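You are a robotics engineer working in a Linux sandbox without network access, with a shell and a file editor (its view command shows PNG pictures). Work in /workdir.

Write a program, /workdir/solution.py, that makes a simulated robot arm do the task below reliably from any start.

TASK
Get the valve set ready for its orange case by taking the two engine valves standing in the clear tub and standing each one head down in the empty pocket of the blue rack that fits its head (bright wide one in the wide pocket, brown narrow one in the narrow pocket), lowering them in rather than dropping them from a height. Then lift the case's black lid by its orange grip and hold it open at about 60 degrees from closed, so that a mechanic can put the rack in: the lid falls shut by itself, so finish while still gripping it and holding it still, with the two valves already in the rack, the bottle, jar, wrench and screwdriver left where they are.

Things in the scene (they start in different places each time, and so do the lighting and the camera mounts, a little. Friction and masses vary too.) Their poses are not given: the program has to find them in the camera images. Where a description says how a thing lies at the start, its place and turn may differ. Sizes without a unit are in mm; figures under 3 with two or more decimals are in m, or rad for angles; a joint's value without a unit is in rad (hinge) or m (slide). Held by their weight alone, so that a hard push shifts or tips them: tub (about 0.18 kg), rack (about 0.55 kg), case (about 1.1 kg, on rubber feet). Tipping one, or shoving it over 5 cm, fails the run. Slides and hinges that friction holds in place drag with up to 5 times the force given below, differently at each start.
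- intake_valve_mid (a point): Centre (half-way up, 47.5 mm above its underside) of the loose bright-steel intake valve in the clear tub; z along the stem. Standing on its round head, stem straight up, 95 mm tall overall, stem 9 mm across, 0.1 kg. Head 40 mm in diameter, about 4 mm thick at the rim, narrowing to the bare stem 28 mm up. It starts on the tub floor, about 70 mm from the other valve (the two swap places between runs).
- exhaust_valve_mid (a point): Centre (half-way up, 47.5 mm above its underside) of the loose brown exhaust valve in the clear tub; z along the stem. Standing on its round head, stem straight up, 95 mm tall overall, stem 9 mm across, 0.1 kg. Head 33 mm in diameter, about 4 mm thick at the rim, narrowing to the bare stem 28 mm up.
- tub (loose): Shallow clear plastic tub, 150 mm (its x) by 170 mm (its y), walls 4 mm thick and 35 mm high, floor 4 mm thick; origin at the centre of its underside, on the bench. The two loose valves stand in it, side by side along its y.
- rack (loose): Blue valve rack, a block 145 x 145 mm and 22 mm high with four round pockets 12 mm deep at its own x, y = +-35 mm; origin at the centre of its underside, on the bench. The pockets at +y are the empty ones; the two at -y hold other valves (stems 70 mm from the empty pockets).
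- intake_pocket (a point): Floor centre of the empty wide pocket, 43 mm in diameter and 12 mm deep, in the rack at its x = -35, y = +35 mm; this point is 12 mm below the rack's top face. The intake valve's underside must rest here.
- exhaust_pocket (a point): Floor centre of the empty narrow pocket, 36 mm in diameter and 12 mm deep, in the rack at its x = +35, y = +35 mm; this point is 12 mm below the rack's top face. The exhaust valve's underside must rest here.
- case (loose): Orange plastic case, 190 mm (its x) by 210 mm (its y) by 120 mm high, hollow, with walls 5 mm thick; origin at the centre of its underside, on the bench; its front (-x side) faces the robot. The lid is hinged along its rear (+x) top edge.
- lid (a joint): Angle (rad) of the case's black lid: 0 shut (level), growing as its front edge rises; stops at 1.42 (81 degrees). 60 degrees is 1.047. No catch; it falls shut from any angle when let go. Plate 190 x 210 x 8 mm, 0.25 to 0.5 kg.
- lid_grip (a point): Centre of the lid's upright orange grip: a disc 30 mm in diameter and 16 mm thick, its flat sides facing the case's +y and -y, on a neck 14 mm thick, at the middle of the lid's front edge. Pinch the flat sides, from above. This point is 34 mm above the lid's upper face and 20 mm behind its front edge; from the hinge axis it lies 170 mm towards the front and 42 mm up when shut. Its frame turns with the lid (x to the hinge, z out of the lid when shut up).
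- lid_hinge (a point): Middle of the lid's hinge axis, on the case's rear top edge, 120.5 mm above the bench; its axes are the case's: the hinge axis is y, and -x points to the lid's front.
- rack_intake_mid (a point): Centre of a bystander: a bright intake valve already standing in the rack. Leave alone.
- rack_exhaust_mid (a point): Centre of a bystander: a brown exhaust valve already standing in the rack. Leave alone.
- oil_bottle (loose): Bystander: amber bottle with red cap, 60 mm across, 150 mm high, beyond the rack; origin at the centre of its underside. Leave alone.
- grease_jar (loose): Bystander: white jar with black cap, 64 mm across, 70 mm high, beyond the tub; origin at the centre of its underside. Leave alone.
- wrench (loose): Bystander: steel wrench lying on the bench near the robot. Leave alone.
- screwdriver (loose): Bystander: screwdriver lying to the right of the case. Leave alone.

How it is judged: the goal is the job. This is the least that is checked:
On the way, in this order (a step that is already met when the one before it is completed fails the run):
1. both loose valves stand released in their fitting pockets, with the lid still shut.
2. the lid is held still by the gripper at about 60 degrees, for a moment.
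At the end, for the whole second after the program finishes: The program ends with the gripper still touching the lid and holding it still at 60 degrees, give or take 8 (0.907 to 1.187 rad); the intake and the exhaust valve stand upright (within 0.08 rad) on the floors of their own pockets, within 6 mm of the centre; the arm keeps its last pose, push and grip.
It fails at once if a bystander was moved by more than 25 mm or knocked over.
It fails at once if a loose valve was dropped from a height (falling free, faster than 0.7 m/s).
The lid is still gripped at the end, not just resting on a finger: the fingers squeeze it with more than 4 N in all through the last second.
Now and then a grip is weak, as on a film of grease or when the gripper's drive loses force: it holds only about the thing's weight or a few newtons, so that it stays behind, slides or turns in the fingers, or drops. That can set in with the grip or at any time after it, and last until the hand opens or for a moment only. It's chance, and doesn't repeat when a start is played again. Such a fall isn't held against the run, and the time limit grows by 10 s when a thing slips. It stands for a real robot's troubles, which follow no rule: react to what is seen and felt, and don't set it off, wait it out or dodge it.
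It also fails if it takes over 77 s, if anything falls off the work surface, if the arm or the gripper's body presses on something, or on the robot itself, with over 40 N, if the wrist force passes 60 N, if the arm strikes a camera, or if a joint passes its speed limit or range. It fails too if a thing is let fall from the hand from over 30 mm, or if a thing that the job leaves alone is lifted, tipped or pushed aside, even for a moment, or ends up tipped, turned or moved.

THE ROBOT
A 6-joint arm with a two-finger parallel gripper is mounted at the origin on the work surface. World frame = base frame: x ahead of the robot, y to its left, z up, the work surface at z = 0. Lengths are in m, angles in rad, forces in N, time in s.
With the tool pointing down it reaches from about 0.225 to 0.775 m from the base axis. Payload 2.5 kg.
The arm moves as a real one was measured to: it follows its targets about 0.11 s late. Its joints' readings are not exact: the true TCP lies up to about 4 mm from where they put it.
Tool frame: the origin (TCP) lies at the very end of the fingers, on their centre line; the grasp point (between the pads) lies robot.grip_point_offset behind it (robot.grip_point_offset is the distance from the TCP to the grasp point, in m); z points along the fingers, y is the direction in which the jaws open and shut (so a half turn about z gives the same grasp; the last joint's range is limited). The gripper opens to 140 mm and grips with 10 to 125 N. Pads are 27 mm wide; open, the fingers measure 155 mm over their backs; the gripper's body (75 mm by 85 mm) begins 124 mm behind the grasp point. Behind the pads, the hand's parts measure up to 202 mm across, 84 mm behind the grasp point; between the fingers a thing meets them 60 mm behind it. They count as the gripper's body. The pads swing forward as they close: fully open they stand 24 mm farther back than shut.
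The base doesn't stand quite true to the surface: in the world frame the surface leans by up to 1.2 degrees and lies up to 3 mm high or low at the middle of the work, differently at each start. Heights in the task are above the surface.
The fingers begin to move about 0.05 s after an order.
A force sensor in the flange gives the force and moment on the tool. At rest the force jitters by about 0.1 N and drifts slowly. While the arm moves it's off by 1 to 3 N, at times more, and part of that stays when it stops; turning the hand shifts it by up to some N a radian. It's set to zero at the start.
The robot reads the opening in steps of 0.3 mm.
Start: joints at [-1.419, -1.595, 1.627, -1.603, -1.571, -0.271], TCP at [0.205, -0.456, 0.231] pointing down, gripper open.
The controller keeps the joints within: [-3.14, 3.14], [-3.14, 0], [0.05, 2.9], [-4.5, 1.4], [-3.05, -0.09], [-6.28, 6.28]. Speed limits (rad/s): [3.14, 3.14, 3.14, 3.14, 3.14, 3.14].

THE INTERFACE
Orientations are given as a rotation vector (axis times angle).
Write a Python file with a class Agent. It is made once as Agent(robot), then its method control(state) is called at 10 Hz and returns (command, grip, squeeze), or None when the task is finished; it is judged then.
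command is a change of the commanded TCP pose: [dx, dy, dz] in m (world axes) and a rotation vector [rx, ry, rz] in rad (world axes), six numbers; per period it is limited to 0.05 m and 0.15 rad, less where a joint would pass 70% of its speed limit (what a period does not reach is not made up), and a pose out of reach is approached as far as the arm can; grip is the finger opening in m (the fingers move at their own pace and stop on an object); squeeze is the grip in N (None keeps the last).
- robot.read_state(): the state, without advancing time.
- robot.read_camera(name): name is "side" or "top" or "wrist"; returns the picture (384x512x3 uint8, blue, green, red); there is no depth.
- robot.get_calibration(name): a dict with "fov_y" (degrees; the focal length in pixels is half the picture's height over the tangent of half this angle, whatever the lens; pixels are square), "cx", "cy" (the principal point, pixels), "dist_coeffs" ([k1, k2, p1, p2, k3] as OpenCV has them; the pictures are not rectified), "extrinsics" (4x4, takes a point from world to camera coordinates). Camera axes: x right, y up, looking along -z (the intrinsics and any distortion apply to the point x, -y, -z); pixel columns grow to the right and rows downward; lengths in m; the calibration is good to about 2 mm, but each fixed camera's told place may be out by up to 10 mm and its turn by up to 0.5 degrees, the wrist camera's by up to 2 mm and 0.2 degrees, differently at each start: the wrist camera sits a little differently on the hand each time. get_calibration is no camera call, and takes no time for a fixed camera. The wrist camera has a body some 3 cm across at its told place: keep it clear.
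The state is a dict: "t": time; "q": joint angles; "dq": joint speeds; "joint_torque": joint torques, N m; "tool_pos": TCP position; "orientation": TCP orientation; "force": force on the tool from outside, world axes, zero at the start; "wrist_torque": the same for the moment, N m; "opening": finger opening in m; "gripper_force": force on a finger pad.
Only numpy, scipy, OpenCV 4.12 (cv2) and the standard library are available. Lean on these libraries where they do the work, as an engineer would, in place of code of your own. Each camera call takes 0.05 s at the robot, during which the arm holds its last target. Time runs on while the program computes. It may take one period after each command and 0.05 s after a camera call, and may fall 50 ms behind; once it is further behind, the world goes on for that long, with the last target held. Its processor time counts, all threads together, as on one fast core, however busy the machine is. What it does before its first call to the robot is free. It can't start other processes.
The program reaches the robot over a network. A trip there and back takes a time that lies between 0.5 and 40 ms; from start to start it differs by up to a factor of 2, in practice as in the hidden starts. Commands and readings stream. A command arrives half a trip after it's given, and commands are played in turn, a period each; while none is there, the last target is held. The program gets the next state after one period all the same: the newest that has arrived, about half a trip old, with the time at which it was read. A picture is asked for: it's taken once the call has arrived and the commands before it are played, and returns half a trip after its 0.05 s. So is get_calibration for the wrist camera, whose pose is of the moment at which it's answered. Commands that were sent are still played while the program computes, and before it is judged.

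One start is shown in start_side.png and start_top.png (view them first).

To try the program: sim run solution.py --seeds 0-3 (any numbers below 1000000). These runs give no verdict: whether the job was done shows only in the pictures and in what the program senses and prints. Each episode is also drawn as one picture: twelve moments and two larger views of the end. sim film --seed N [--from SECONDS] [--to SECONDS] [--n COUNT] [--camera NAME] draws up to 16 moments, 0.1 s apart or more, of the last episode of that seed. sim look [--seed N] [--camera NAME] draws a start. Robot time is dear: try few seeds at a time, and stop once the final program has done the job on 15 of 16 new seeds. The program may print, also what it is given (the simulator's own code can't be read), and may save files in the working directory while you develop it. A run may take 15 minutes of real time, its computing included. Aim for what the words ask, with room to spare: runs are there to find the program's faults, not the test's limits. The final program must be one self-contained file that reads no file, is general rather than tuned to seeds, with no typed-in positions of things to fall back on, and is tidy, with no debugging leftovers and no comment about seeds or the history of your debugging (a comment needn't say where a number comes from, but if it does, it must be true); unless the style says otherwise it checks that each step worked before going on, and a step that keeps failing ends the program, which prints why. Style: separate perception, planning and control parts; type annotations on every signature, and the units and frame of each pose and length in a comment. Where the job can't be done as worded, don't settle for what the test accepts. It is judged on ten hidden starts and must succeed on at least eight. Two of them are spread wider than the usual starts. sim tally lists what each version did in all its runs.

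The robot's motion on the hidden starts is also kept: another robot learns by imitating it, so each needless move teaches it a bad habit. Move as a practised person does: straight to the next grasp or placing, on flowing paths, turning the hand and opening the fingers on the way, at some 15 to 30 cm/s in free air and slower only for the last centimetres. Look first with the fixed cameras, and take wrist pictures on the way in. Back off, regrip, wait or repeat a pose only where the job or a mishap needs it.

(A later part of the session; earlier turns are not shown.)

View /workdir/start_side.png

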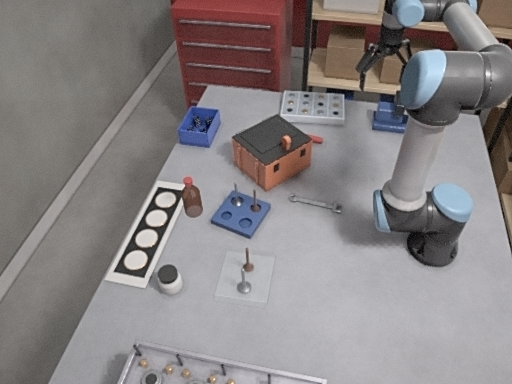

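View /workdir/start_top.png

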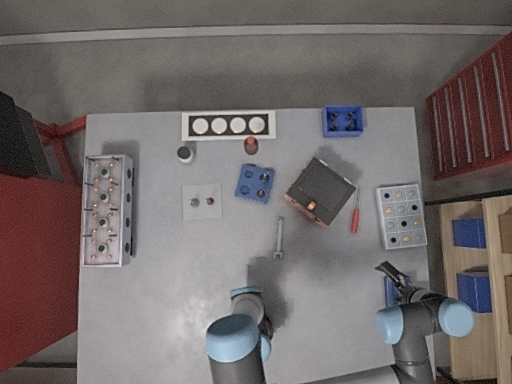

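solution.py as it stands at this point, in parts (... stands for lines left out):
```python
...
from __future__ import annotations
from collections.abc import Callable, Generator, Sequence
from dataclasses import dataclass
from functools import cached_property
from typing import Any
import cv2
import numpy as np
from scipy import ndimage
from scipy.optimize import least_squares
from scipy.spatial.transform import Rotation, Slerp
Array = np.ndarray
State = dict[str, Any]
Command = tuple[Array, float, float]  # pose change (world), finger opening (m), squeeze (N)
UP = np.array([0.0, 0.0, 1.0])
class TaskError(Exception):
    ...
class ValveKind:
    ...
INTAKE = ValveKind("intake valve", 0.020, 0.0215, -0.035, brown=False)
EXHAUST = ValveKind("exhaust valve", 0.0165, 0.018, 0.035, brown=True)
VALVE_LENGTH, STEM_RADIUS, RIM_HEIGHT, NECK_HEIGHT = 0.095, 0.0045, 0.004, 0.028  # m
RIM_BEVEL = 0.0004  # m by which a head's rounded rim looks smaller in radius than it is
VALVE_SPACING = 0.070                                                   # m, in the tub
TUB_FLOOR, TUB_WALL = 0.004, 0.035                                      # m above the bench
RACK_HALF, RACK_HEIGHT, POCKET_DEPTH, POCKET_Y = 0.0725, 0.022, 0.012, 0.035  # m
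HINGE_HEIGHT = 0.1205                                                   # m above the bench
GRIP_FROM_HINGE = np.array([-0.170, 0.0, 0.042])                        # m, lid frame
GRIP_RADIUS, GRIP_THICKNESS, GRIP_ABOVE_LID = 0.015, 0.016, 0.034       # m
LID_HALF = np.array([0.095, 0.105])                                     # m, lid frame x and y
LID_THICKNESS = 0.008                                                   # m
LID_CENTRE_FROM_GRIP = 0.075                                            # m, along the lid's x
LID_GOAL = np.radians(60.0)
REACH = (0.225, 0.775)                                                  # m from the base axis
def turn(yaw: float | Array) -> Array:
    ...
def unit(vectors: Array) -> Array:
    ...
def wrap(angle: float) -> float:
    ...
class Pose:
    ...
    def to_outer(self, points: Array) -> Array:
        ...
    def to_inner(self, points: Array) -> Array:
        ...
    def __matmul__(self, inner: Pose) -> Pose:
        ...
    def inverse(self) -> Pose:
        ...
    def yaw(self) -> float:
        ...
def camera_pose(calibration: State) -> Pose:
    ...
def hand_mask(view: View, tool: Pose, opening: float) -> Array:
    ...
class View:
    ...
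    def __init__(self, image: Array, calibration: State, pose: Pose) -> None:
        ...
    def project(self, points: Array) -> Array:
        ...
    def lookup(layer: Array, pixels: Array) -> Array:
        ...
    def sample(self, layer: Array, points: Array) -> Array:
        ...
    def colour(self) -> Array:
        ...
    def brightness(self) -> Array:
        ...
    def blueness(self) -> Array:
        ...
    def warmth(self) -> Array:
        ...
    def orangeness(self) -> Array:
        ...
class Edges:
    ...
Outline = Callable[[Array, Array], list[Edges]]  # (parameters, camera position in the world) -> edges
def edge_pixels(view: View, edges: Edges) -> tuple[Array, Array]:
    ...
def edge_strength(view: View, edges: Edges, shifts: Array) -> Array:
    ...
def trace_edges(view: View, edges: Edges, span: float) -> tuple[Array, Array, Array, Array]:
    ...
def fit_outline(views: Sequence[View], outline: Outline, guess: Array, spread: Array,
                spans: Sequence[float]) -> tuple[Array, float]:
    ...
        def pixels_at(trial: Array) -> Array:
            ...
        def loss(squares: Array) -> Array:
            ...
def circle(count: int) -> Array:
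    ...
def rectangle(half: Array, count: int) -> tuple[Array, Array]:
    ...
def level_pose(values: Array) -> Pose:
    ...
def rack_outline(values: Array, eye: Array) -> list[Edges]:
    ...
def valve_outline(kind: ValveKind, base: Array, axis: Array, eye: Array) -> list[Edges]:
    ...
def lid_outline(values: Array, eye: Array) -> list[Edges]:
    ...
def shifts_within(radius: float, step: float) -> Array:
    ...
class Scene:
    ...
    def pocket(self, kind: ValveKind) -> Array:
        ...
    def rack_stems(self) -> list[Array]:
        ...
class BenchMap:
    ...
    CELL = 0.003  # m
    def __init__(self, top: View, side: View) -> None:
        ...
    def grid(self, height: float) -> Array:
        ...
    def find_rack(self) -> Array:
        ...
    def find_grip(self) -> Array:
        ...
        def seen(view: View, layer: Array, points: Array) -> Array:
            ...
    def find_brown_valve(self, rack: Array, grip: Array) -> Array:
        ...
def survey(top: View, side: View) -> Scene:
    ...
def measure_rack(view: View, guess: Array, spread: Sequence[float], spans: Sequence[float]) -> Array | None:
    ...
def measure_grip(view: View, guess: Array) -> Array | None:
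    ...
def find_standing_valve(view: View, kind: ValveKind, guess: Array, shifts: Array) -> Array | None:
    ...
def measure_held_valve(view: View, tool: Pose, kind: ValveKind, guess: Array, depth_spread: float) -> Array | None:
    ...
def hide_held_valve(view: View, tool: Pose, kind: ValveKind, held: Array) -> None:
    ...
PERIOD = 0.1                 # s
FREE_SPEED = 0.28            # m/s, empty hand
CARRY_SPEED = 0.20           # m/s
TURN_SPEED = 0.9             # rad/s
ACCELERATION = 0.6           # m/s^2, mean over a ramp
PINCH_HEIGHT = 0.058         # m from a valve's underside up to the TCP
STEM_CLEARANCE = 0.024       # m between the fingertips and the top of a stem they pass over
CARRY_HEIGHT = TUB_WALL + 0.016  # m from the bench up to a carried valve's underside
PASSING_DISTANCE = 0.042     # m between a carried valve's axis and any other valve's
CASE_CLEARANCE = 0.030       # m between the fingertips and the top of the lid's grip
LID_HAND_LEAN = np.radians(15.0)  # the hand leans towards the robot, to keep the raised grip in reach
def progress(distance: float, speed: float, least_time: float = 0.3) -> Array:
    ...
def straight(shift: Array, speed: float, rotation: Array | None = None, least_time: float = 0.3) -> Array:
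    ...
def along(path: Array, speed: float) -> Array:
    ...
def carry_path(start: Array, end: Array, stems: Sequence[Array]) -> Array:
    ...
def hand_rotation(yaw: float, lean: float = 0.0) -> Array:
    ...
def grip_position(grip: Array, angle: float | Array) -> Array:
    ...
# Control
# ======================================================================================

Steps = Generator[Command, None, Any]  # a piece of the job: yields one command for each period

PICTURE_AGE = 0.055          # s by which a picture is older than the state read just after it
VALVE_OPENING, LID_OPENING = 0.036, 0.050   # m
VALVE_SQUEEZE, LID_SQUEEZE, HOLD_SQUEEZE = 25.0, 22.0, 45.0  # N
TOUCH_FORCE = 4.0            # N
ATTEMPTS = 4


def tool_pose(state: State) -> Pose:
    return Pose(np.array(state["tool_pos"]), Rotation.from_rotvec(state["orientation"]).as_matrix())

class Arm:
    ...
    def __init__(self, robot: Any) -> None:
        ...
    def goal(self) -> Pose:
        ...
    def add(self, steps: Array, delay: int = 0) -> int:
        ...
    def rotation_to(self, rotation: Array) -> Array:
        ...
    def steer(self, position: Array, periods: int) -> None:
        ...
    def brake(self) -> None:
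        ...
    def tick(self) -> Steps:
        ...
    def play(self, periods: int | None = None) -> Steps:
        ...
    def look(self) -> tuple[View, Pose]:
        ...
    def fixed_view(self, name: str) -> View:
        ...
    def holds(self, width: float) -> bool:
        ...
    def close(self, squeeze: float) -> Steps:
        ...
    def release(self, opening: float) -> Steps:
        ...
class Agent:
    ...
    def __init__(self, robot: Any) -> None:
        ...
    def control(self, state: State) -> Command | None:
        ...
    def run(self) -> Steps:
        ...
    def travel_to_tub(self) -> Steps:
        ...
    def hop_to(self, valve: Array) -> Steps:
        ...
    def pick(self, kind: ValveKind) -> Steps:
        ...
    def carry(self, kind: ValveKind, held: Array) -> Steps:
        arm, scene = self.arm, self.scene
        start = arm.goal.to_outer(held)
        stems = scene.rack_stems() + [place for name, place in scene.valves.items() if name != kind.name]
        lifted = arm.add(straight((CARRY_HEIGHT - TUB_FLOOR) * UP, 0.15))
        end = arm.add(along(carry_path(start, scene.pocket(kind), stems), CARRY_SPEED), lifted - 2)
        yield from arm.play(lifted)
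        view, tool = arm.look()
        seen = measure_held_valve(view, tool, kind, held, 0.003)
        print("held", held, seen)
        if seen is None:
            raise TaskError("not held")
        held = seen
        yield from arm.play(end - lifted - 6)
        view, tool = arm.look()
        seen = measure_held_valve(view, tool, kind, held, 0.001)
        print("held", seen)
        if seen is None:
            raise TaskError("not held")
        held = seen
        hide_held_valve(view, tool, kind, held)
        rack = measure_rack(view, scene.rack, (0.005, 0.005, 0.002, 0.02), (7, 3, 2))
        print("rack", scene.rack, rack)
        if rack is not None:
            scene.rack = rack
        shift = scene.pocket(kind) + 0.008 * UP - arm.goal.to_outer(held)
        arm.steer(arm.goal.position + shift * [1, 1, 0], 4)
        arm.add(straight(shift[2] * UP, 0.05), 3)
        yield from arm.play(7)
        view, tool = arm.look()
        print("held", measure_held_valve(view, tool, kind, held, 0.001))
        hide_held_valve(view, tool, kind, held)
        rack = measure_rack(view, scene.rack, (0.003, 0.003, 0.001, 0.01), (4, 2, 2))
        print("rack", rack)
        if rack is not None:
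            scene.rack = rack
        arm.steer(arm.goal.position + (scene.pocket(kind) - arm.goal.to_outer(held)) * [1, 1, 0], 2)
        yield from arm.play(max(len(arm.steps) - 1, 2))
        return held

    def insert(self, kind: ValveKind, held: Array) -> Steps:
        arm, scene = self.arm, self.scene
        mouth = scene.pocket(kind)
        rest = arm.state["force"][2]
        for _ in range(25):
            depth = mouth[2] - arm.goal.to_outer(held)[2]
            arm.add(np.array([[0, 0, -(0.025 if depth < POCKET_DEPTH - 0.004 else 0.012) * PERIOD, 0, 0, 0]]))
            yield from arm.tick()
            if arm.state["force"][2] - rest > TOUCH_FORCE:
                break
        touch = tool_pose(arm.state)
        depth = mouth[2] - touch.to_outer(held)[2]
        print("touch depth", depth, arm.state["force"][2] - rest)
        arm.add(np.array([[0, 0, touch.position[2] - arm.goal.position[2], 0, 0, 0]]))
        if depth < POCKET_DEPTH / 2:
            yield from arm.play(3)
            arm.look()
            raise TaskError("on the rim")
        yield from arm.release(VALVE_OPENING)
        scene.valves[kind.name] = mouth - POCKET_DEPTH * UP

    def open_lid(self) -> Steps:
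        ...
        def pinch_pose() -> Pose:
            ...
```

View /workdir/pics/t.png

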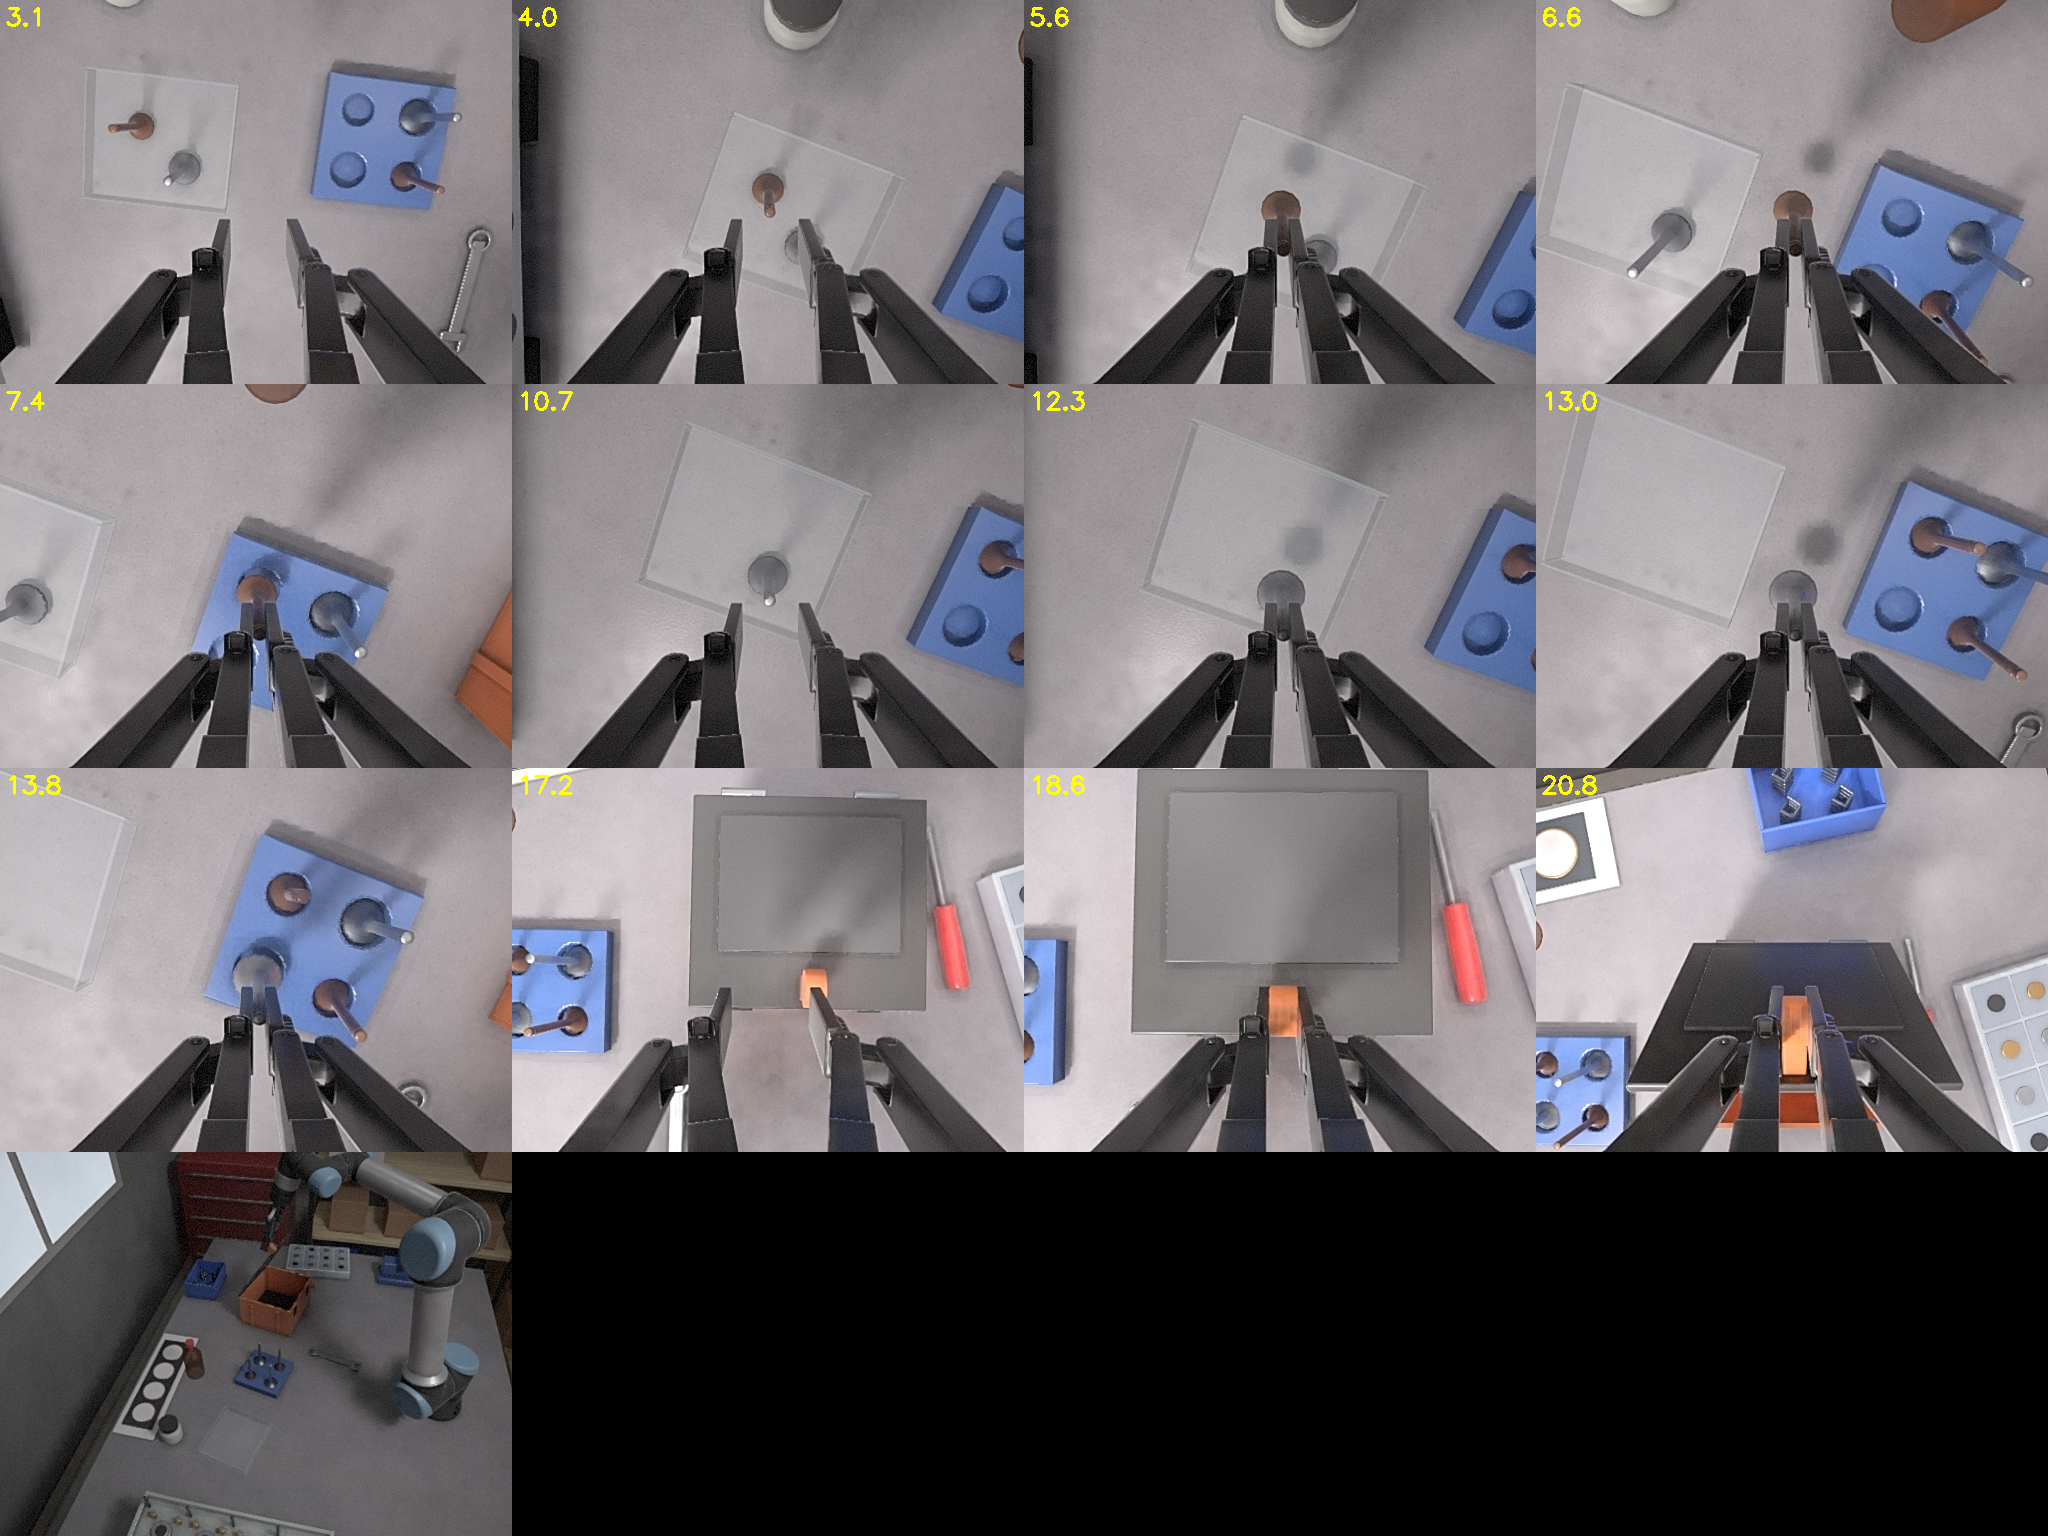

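```bash
cd /workdir; python3 - <<'E'
s=open('solution.py').read()
s=s.replace("-(0.025 if depth < POCKET_DEPTH - 0.004 else 0.012) * PERIOD","-0.015 * PERIOD").replace("= 25.0, 22.0, 45.0","= 18.0, 20.0, 45.0").replace("TOUCH_FORCE = 4.0","TOUCH_FORCE = 3.5")
s=s.replace("scene.pocket(kind) + 0.008 * UP","scene.pocket(kind) + 0.005 * UP")
open('solution.py','w').write(s)
E
cat solution.py rec.py > dev.py; sim run dev.py --seeds 3-14 | grep -v drawn | tee run2.txt
```

```text
seed 3: ran (22.02 s, 0.08 s of it while the program computed)
  peaks (forces smoothed over 0.04 s; joint_speed as a share of its limit): {'wrist_N': 26.98, 'joint_speed': 0.26}
  printed:
    held [ 0.    -0.     0.058] [0.0006 0.0001 0.0576]
    held [0.0006 0.0002 0.0576]
    rack [ 0.4569  0.0065  0.018  -0.1288] [ 0.4581  0.0079  0.0166 -0.1272]
    held [0.0011 0.     0.0574]
    rack [ 0.4588  0.0068  0.0175 -0.1261]
    touch depth 0.01763642264214604 19.38599271073123
    held [ 0.    -0.     0.058] [0.0012 0.0002 0.0569]
    held [0.0013 0.0002 0.0568]
    rack [ 0.4588  0.0068  0.0175 -0.1261] [ 0.4588  0.0076  0.0161 -0.127 ]
    held [0.0016 0.     0.0567]
    rack [ 0.4581  0.0073  0.0171 -0.1256]
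    touch depth 0.01062912923534055 12.88439460311576
    grip [ 0.4427 -0.2311  0.1615 -0.7354] [ 0.4408 -0.2221  0.1531 -0.7288]
    data/run1799215700.125.pkl
seed 4: ran (22.79 s, 0.14 s of it while the program computed)
  peaks (forces smoothed over 0.04 s; joint_speed as a share of its limit): {'wrist_N': 17.82, 'joint_speed': 0.24}
  printed:
    held [ 0.    -0.     0.058] [0.0003 0.0002 0.0592]
    held [0.0003 0.0002 0.0594]
    rack [0.4478 0.0914 0.0243 0.3092] [0.45   0.0948 0.0238 0.2945]
    held [0.0042 0.0005 0.0593]
    rack [0.4481 0.094  0.0229 0.2897]
    touch depth 0.008674640003108112 12.953354353151989
    held [-0.    -0.     0.058] [0.0005 0.0002 0.0589]
    held [0.0008 0.0002 0.0589]
    rack [0.4481 0.094  0.0229 0.2897] [0.4494 0.0941 0.0227 0.2941]
    held [0.0006 0.0002 0.0589]
    rack [0.4472 0.0945 0.0232 0.2882]
    touch depth 0.013159587478842424 3.585288019816015
    grip [ 0.4716 -0.1424  0.1621 -0.2318] [ 0.4767 -0.1457  0.1588 -0.2094]
    data/run1799215700.071.pkl
seed 5: ran (23.62 s, 0.14 s of it while the program computed)
  peaks (forces smoothed over 0.04 s; joint_speed as a share of its limit): {'wrist_N': 19.48, 'joint_speed': 0.22}
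  printed:
    held [-0.    -0.     0.058] [0.0007 0.0007 0.0571]
    held [0.0008 0.0007 0.057 ]
    rack [ 0.5813  0.0312  0.0195 -0.0597] [ 0.5818  0.0292  0.0181 -0.0593]
    held [0.001  0.0008 0.0568]
    rack [ 0.5816  0.03    0.0185 -0.0575]
    touch depth 0.012718313314303852 12.216781521443778
    held [ 0.    -0.     0.058] [0.0008 0.0007 0.0567]
    held [0.0009 0.0007 0.0565]
    rack [ 0.5816  0.03    0.0185 -0.0575] [ 0.5816  0.0309  0.0183 -0.0649]
    held [0.0012 0.0009 0.0565]
    rack [ 0.5812  0.0303  0.0185 -0.0619]
    touch depth 0.012413050081260826 16.20739027962863
    grip [ 0.4852 -0.2225  0.1611 -0.0855] [ 0.4886 -0.2231  0.1522 -0.0813]
    data/run1799215694.867.pkl
seed 6: ran (15.22 s, 0.1 s of it while the program computed)
  peaks (forces smoothed over 0.04 s; joint_speed as a share of its limit): {'wrist_N': 16.95, 'joint_speed': 0.3}
  printed:
    held [-0.    -0.     0.058] [0.0009 0.0007 0.0569]
    held [0.001  0.0007 0.0567]
    rack [ 0.6532  0.1178  0.0221 -0.2649] [ 0.6555  0.1198  0.0219 -0.2646]
    held [0.0018 0.0007 0.0566]
    rack [ 0.6554  0.1194  0.0219 -0.2643]
    touch depth 0.01644343934181882 12.115686460962616
    held [-0.    -0.     0.058] None
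    Stopped: not held
    data/run1799215696.499.pkl
seed 7: ran (9.22 s, 0.07 s of it while the program computed)
  peaks (forces smoothed over 0.04 s; joint_speed as a share of its limit): {'wrist_N': 11.25, 'joint_speed': 0.23}
  printed:
    held [-0.    -0.     0.058] [ 0.0007 -0.0001  0.0573]
    held [ 0.0007 -0.0001  0.0572]
    rack [ 0.4752 -0.0147  0.0229  0.3042] [ 0.4816 -0.0119  0.0214  0.3035]
    held [ 0.0011 -0.0003  0.0572]
    rack [ 0.4779 -0.0133  0.0216  0.3038]
    touch depth 0.0010183072325366319 5.106633942252119
    Stopped: on the rim
    data/run1799215706.171.pkl
seed 8: ran (23.22 s, 0.12 s of it while the program computed)
  peaks (forces smoothed over 0.04 s; joint_speed as a share of its limit): {'wrist_N': 25.32, 'joint_speed': 0.26}
  printed:
    held [ 0.    -0.     0.058] [ 0.0008 -0.0001  0.0577]
    held [ 0.0008 -0.0001  0.0577]
    rack [ 0.4641  0.0657  0.0223 -0.1436] [ 0.4654  0.0667  0.023  -0.1427]
    held [ 0.0009 -0.0001  0.0577]
    rack [ 0.4654  0.0655  0.0223 -0.1427]
    touch depth 0.011527031345218378 20.360047750536555
    held [0.    0.    0.058] [ 0.0006 -0.0001  0.0575]
    held [ 0.0005 -0.0001  0.0575]
    rack [ 0.4654  0.0655  0.0223 -0.1427] [ 0.4651  0.0669  0.0234 -0.1455]
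    held [ 0.0004 -0.0002  0.0574]
    rack [ 0.4646  0.0658  0.0224 -0.1448]
    touch depth 0.009911479617665912 19.981590425154337
    grip [ 0.4021 -0.227   0.1618  0.0105] [ 0.4001 -0.2219  0.1585  0.0138]
    data/run1799215724.480.pkl
seed 9: ran (24.67 s, 0.09 s of it while the program computed)
  peaks (forces smoothed over 0.04 s; joint_speed as a share of its limit): {'wrist_N': 21.81, 'joint_speed': 0.27}
  printed:
    held [-0.    -0.     0.058] [0.0001 0.001  0.0584]
    held [0.0001 0.0011 0.0585]
    rack [ 0.6202  0.1079  0.0201 -0.1062] [ 0.6218  0.1082  0.0189 -0.1037]
    held [0.0002 0.0011 0.0584]
    rack [ 0.6222  0.1069  0.0185 -0.1052]
    touch depth 0.01285750594815828 15.19446523826759
    held [ 0.    -0.     0.058] [0.0005 0.001  0.0571]
    held [0.0006 0.001  0.057 ]
    rack [ 0.6222  0.1069  0.0185 -0.1052] [ 0.622   0.1083  0.0184 -0.1016]
    held [0.0005 0.0012 0.057 ]
    rack [ 0.6217  0.1072  0.018  -0.1037]
    touch depth 0.008460610270995456 17.239940079644242
    grip [ 0.4685 -0.3207  0.1624 -0.234 ] [ 0.4582 -0.3247  0.1597 -0.226 ]
    data/run1799215732.053.pkl
seed 10: ran (24.15 s, 0.14 s of it while the program computed)
  peaks (forces smoothed over 0.04 s; joint_speed as a share of its limit): {'wrist_N': 17.47, 'joint_speed': 0.27}
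  printed:
    held [ 0.    -0.     0.058] [ 0.0005 -0.0011  0.0579]
    held [ 0.0005 -0.0011  0.0578]
    rack [ 0.6177  0.1721  0.0219 -0.2197] [ 0.6188  0.173   0.0204 -0.2032]
    held [ 0.0005 -0.0012  0.0577]
    rack [ 0.6196  0.1719  0.02   -0.2069]
    touch depth 0.020514863354255168 14.828266881913775
    held [-0.     0.     0.058] [ 0.0007 -0.001   0.057 ]
    held [ 0.0007 -0.001   0.0568]
    rack [ 0.6196  0.1719  0.02   -0.2069] [ 0.6188  0.1734  0.0199 -0.2059]
    held [ 0.001  -0.0005  0.0568]
    rack [ 0.619   0.1723  0.0207 -0.207 ]
    touch depth 0.011468978376541622 13.894699623408048
    grip [ 0.5006 -0.2037  0.1616  0.0399] [ 0.4999 -0.2017  0.1557  0.0465]
    data/run1799215736.167.pkl
seed 11: ran (23.44 s, 0.11 s of it while the program computed)
  peaks (forces smoothed over 0.04 s; joint_speed as a share of its limit): {'wrist_N': 22.49, 'joint_speed': 0.3}
  printed:
    held [-0.    -0.     0.058] [0.0002 0.0011 0.0586]
    held [0.0002 0.0012 0.0585]
    rack [0.4518 0.1034 0.0159 0.1121] [0.4534 0.1004 0.0185 0.1114]
    held None
    rack [0.4526 0.1009 0.0173 0.1073]
    touch depth 0.012686307421001103 15.13974212264495
    held [ 0.    -0.     0.058] [0.0005 0.0011 0.0581]
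    held [0.0004 0.0012 0.0582]
    rack [0.4526 0.1009 0.0173 0.1073] [0.4524 0.1015 0.0181 0.1086]
    held [0.0004 0.0011 0.0583]
    rack [0.4518 0.1011 0.0169 0.1056]
    touch depth 0.011180325968282015 16.44233791953282
    grip [ 0.4141 -0.2039  0.1615  0.3608] [ 0.4234 -0.2057  0.1521  0.3522]
    data/run1799215732.878.pkl
seed 12: ran (22.17 s, 0.13 s of it while the program computed)
  peaks (forces smoothed over 0.04 s; joint_speed as a share of its limit): {'wrist_N': 30.82, 'joint_speed': 0.29}
  printed:
    held [-0.    -0.     0.058] [0.0003 0.0001 0.059 ]
    held [0.0003 0.0002 0.059 ]
    rack [ 0.4652  0.0765  0.0215 -0.018 ] [ 0.466   0.0786  0.0212 -0.013 ]
    held [0.0009 0.     0.059 ]
    rack [ 0.4666  0.0772  0.0218 -0.0133]
    touch depth 0.010349230688304768 7.2513852454535375
    held [-0.    -0.     0.058] [ 0.0003 -0.0002  0.059 ]
    held [ 0.0003 -0.0002  0.0592]
    rack [ 0.4666  0.0772  0.0218 -0.0133] [ 0.4669  0.0788  0.0216 -0.0132]
    held [ 0.0003 -0.0001  0.059 ]
    rack [ 0.466   0.0776  0.0217 -0.0162]
    touch depth 0.01814259272133426 24.157084598370336
    grip [ 0.5117 -0.1441  0.1618  0.3198] [ 0.511  -0.15    0.1619  0.335 ]
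    data/run1799215754.081.pkl
seed 13: ran (25.27 s, 0.16 s of it while the program computed)
  peaks (forces smoothed over 0.04 s; joint_speed as a share of its limit): {'wrist_N': 13.24, 'joint_speed': 0.27}
  printed:
    held [ 0.    -0.     0.058] [0.0006 0.0013 0.057 ]
    held [0.0006 0.0013 0.057 ]
    rack [ 0.6288 -0.02    0.0219  0.0185] [ 0.6298 -0.0182  0.0208  0.0159]
    held [0.0006 0.0013 0.0569]
    rack [ 0.6305 -0.02    0.02    0.017 ]
    touch depth 0.01359294993061733 6.183520385211184
    held [-0.     0.     0.058] [0.0007 0.0012 0.0563]
    held [0.0006 0.0017 0.0562]
    rack [ 0.6305 -0.02    0.02    0.017 ] [ 0.6295 -0.0183  0.0202  0.017 ]
    held [0.0009 0.0013 0.056 ]
    rack [ 0.6297 -0.0197  0.0201  0.0147]
    touch depth 0.010965332388819068 9.043933153080843
    grip [ 0.4935 -0.2756  0.1628  0.1991] [ 0.485  -0.2794  0.1571  0.1989]
    data/run1799215760.947.pkl
seed 14: ran (24.07 s, 0.13 s of it while the program computed)
  peaks (forces smoothed over 0.04 s; joint_speed as a share of its limit): {'wrist_N': 33.25, 'joint_speed': 0.23}
  printed:
    held [ 0.    -0.     0.058] [0.0005 0.0005 0.058 ]
    held [0.0006 0.0006 0.0579]
    rack [ 0.4781 -0.0395  0.0204 -0.1613] [ 0.4805 -0.038   0.0209 -0.1554]
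    held [0.0009 0.0006 0.0579]
    rack [ 0.4802 -0.0391  0.0211 -0.1559]
    touch depth 0.01067147502235391 23.151612304112604
    held [0.    0.    0.058] [0.0003 0.0004 0.0581]
    held [0.     0.0002 0.0581]
    rack [ 0.4802 -0.0391  0.0211 -0.1559] [ 0.4797 -0.0376  0.0207 -0.161 ]
    held [0.0007 0.0005 0.0581]
    rack [ 0.4789 -0.0384  0.0209 -0.1588]
    touch depth 0.010561365796447883 29.337734826427518
    grip [ 0.4433 -0.2542  0.1631 -0.1775] [ 0.4432 -0.2606  0.1597 -0.1776]
    data/run1799215758.124.pkl
12 run
```

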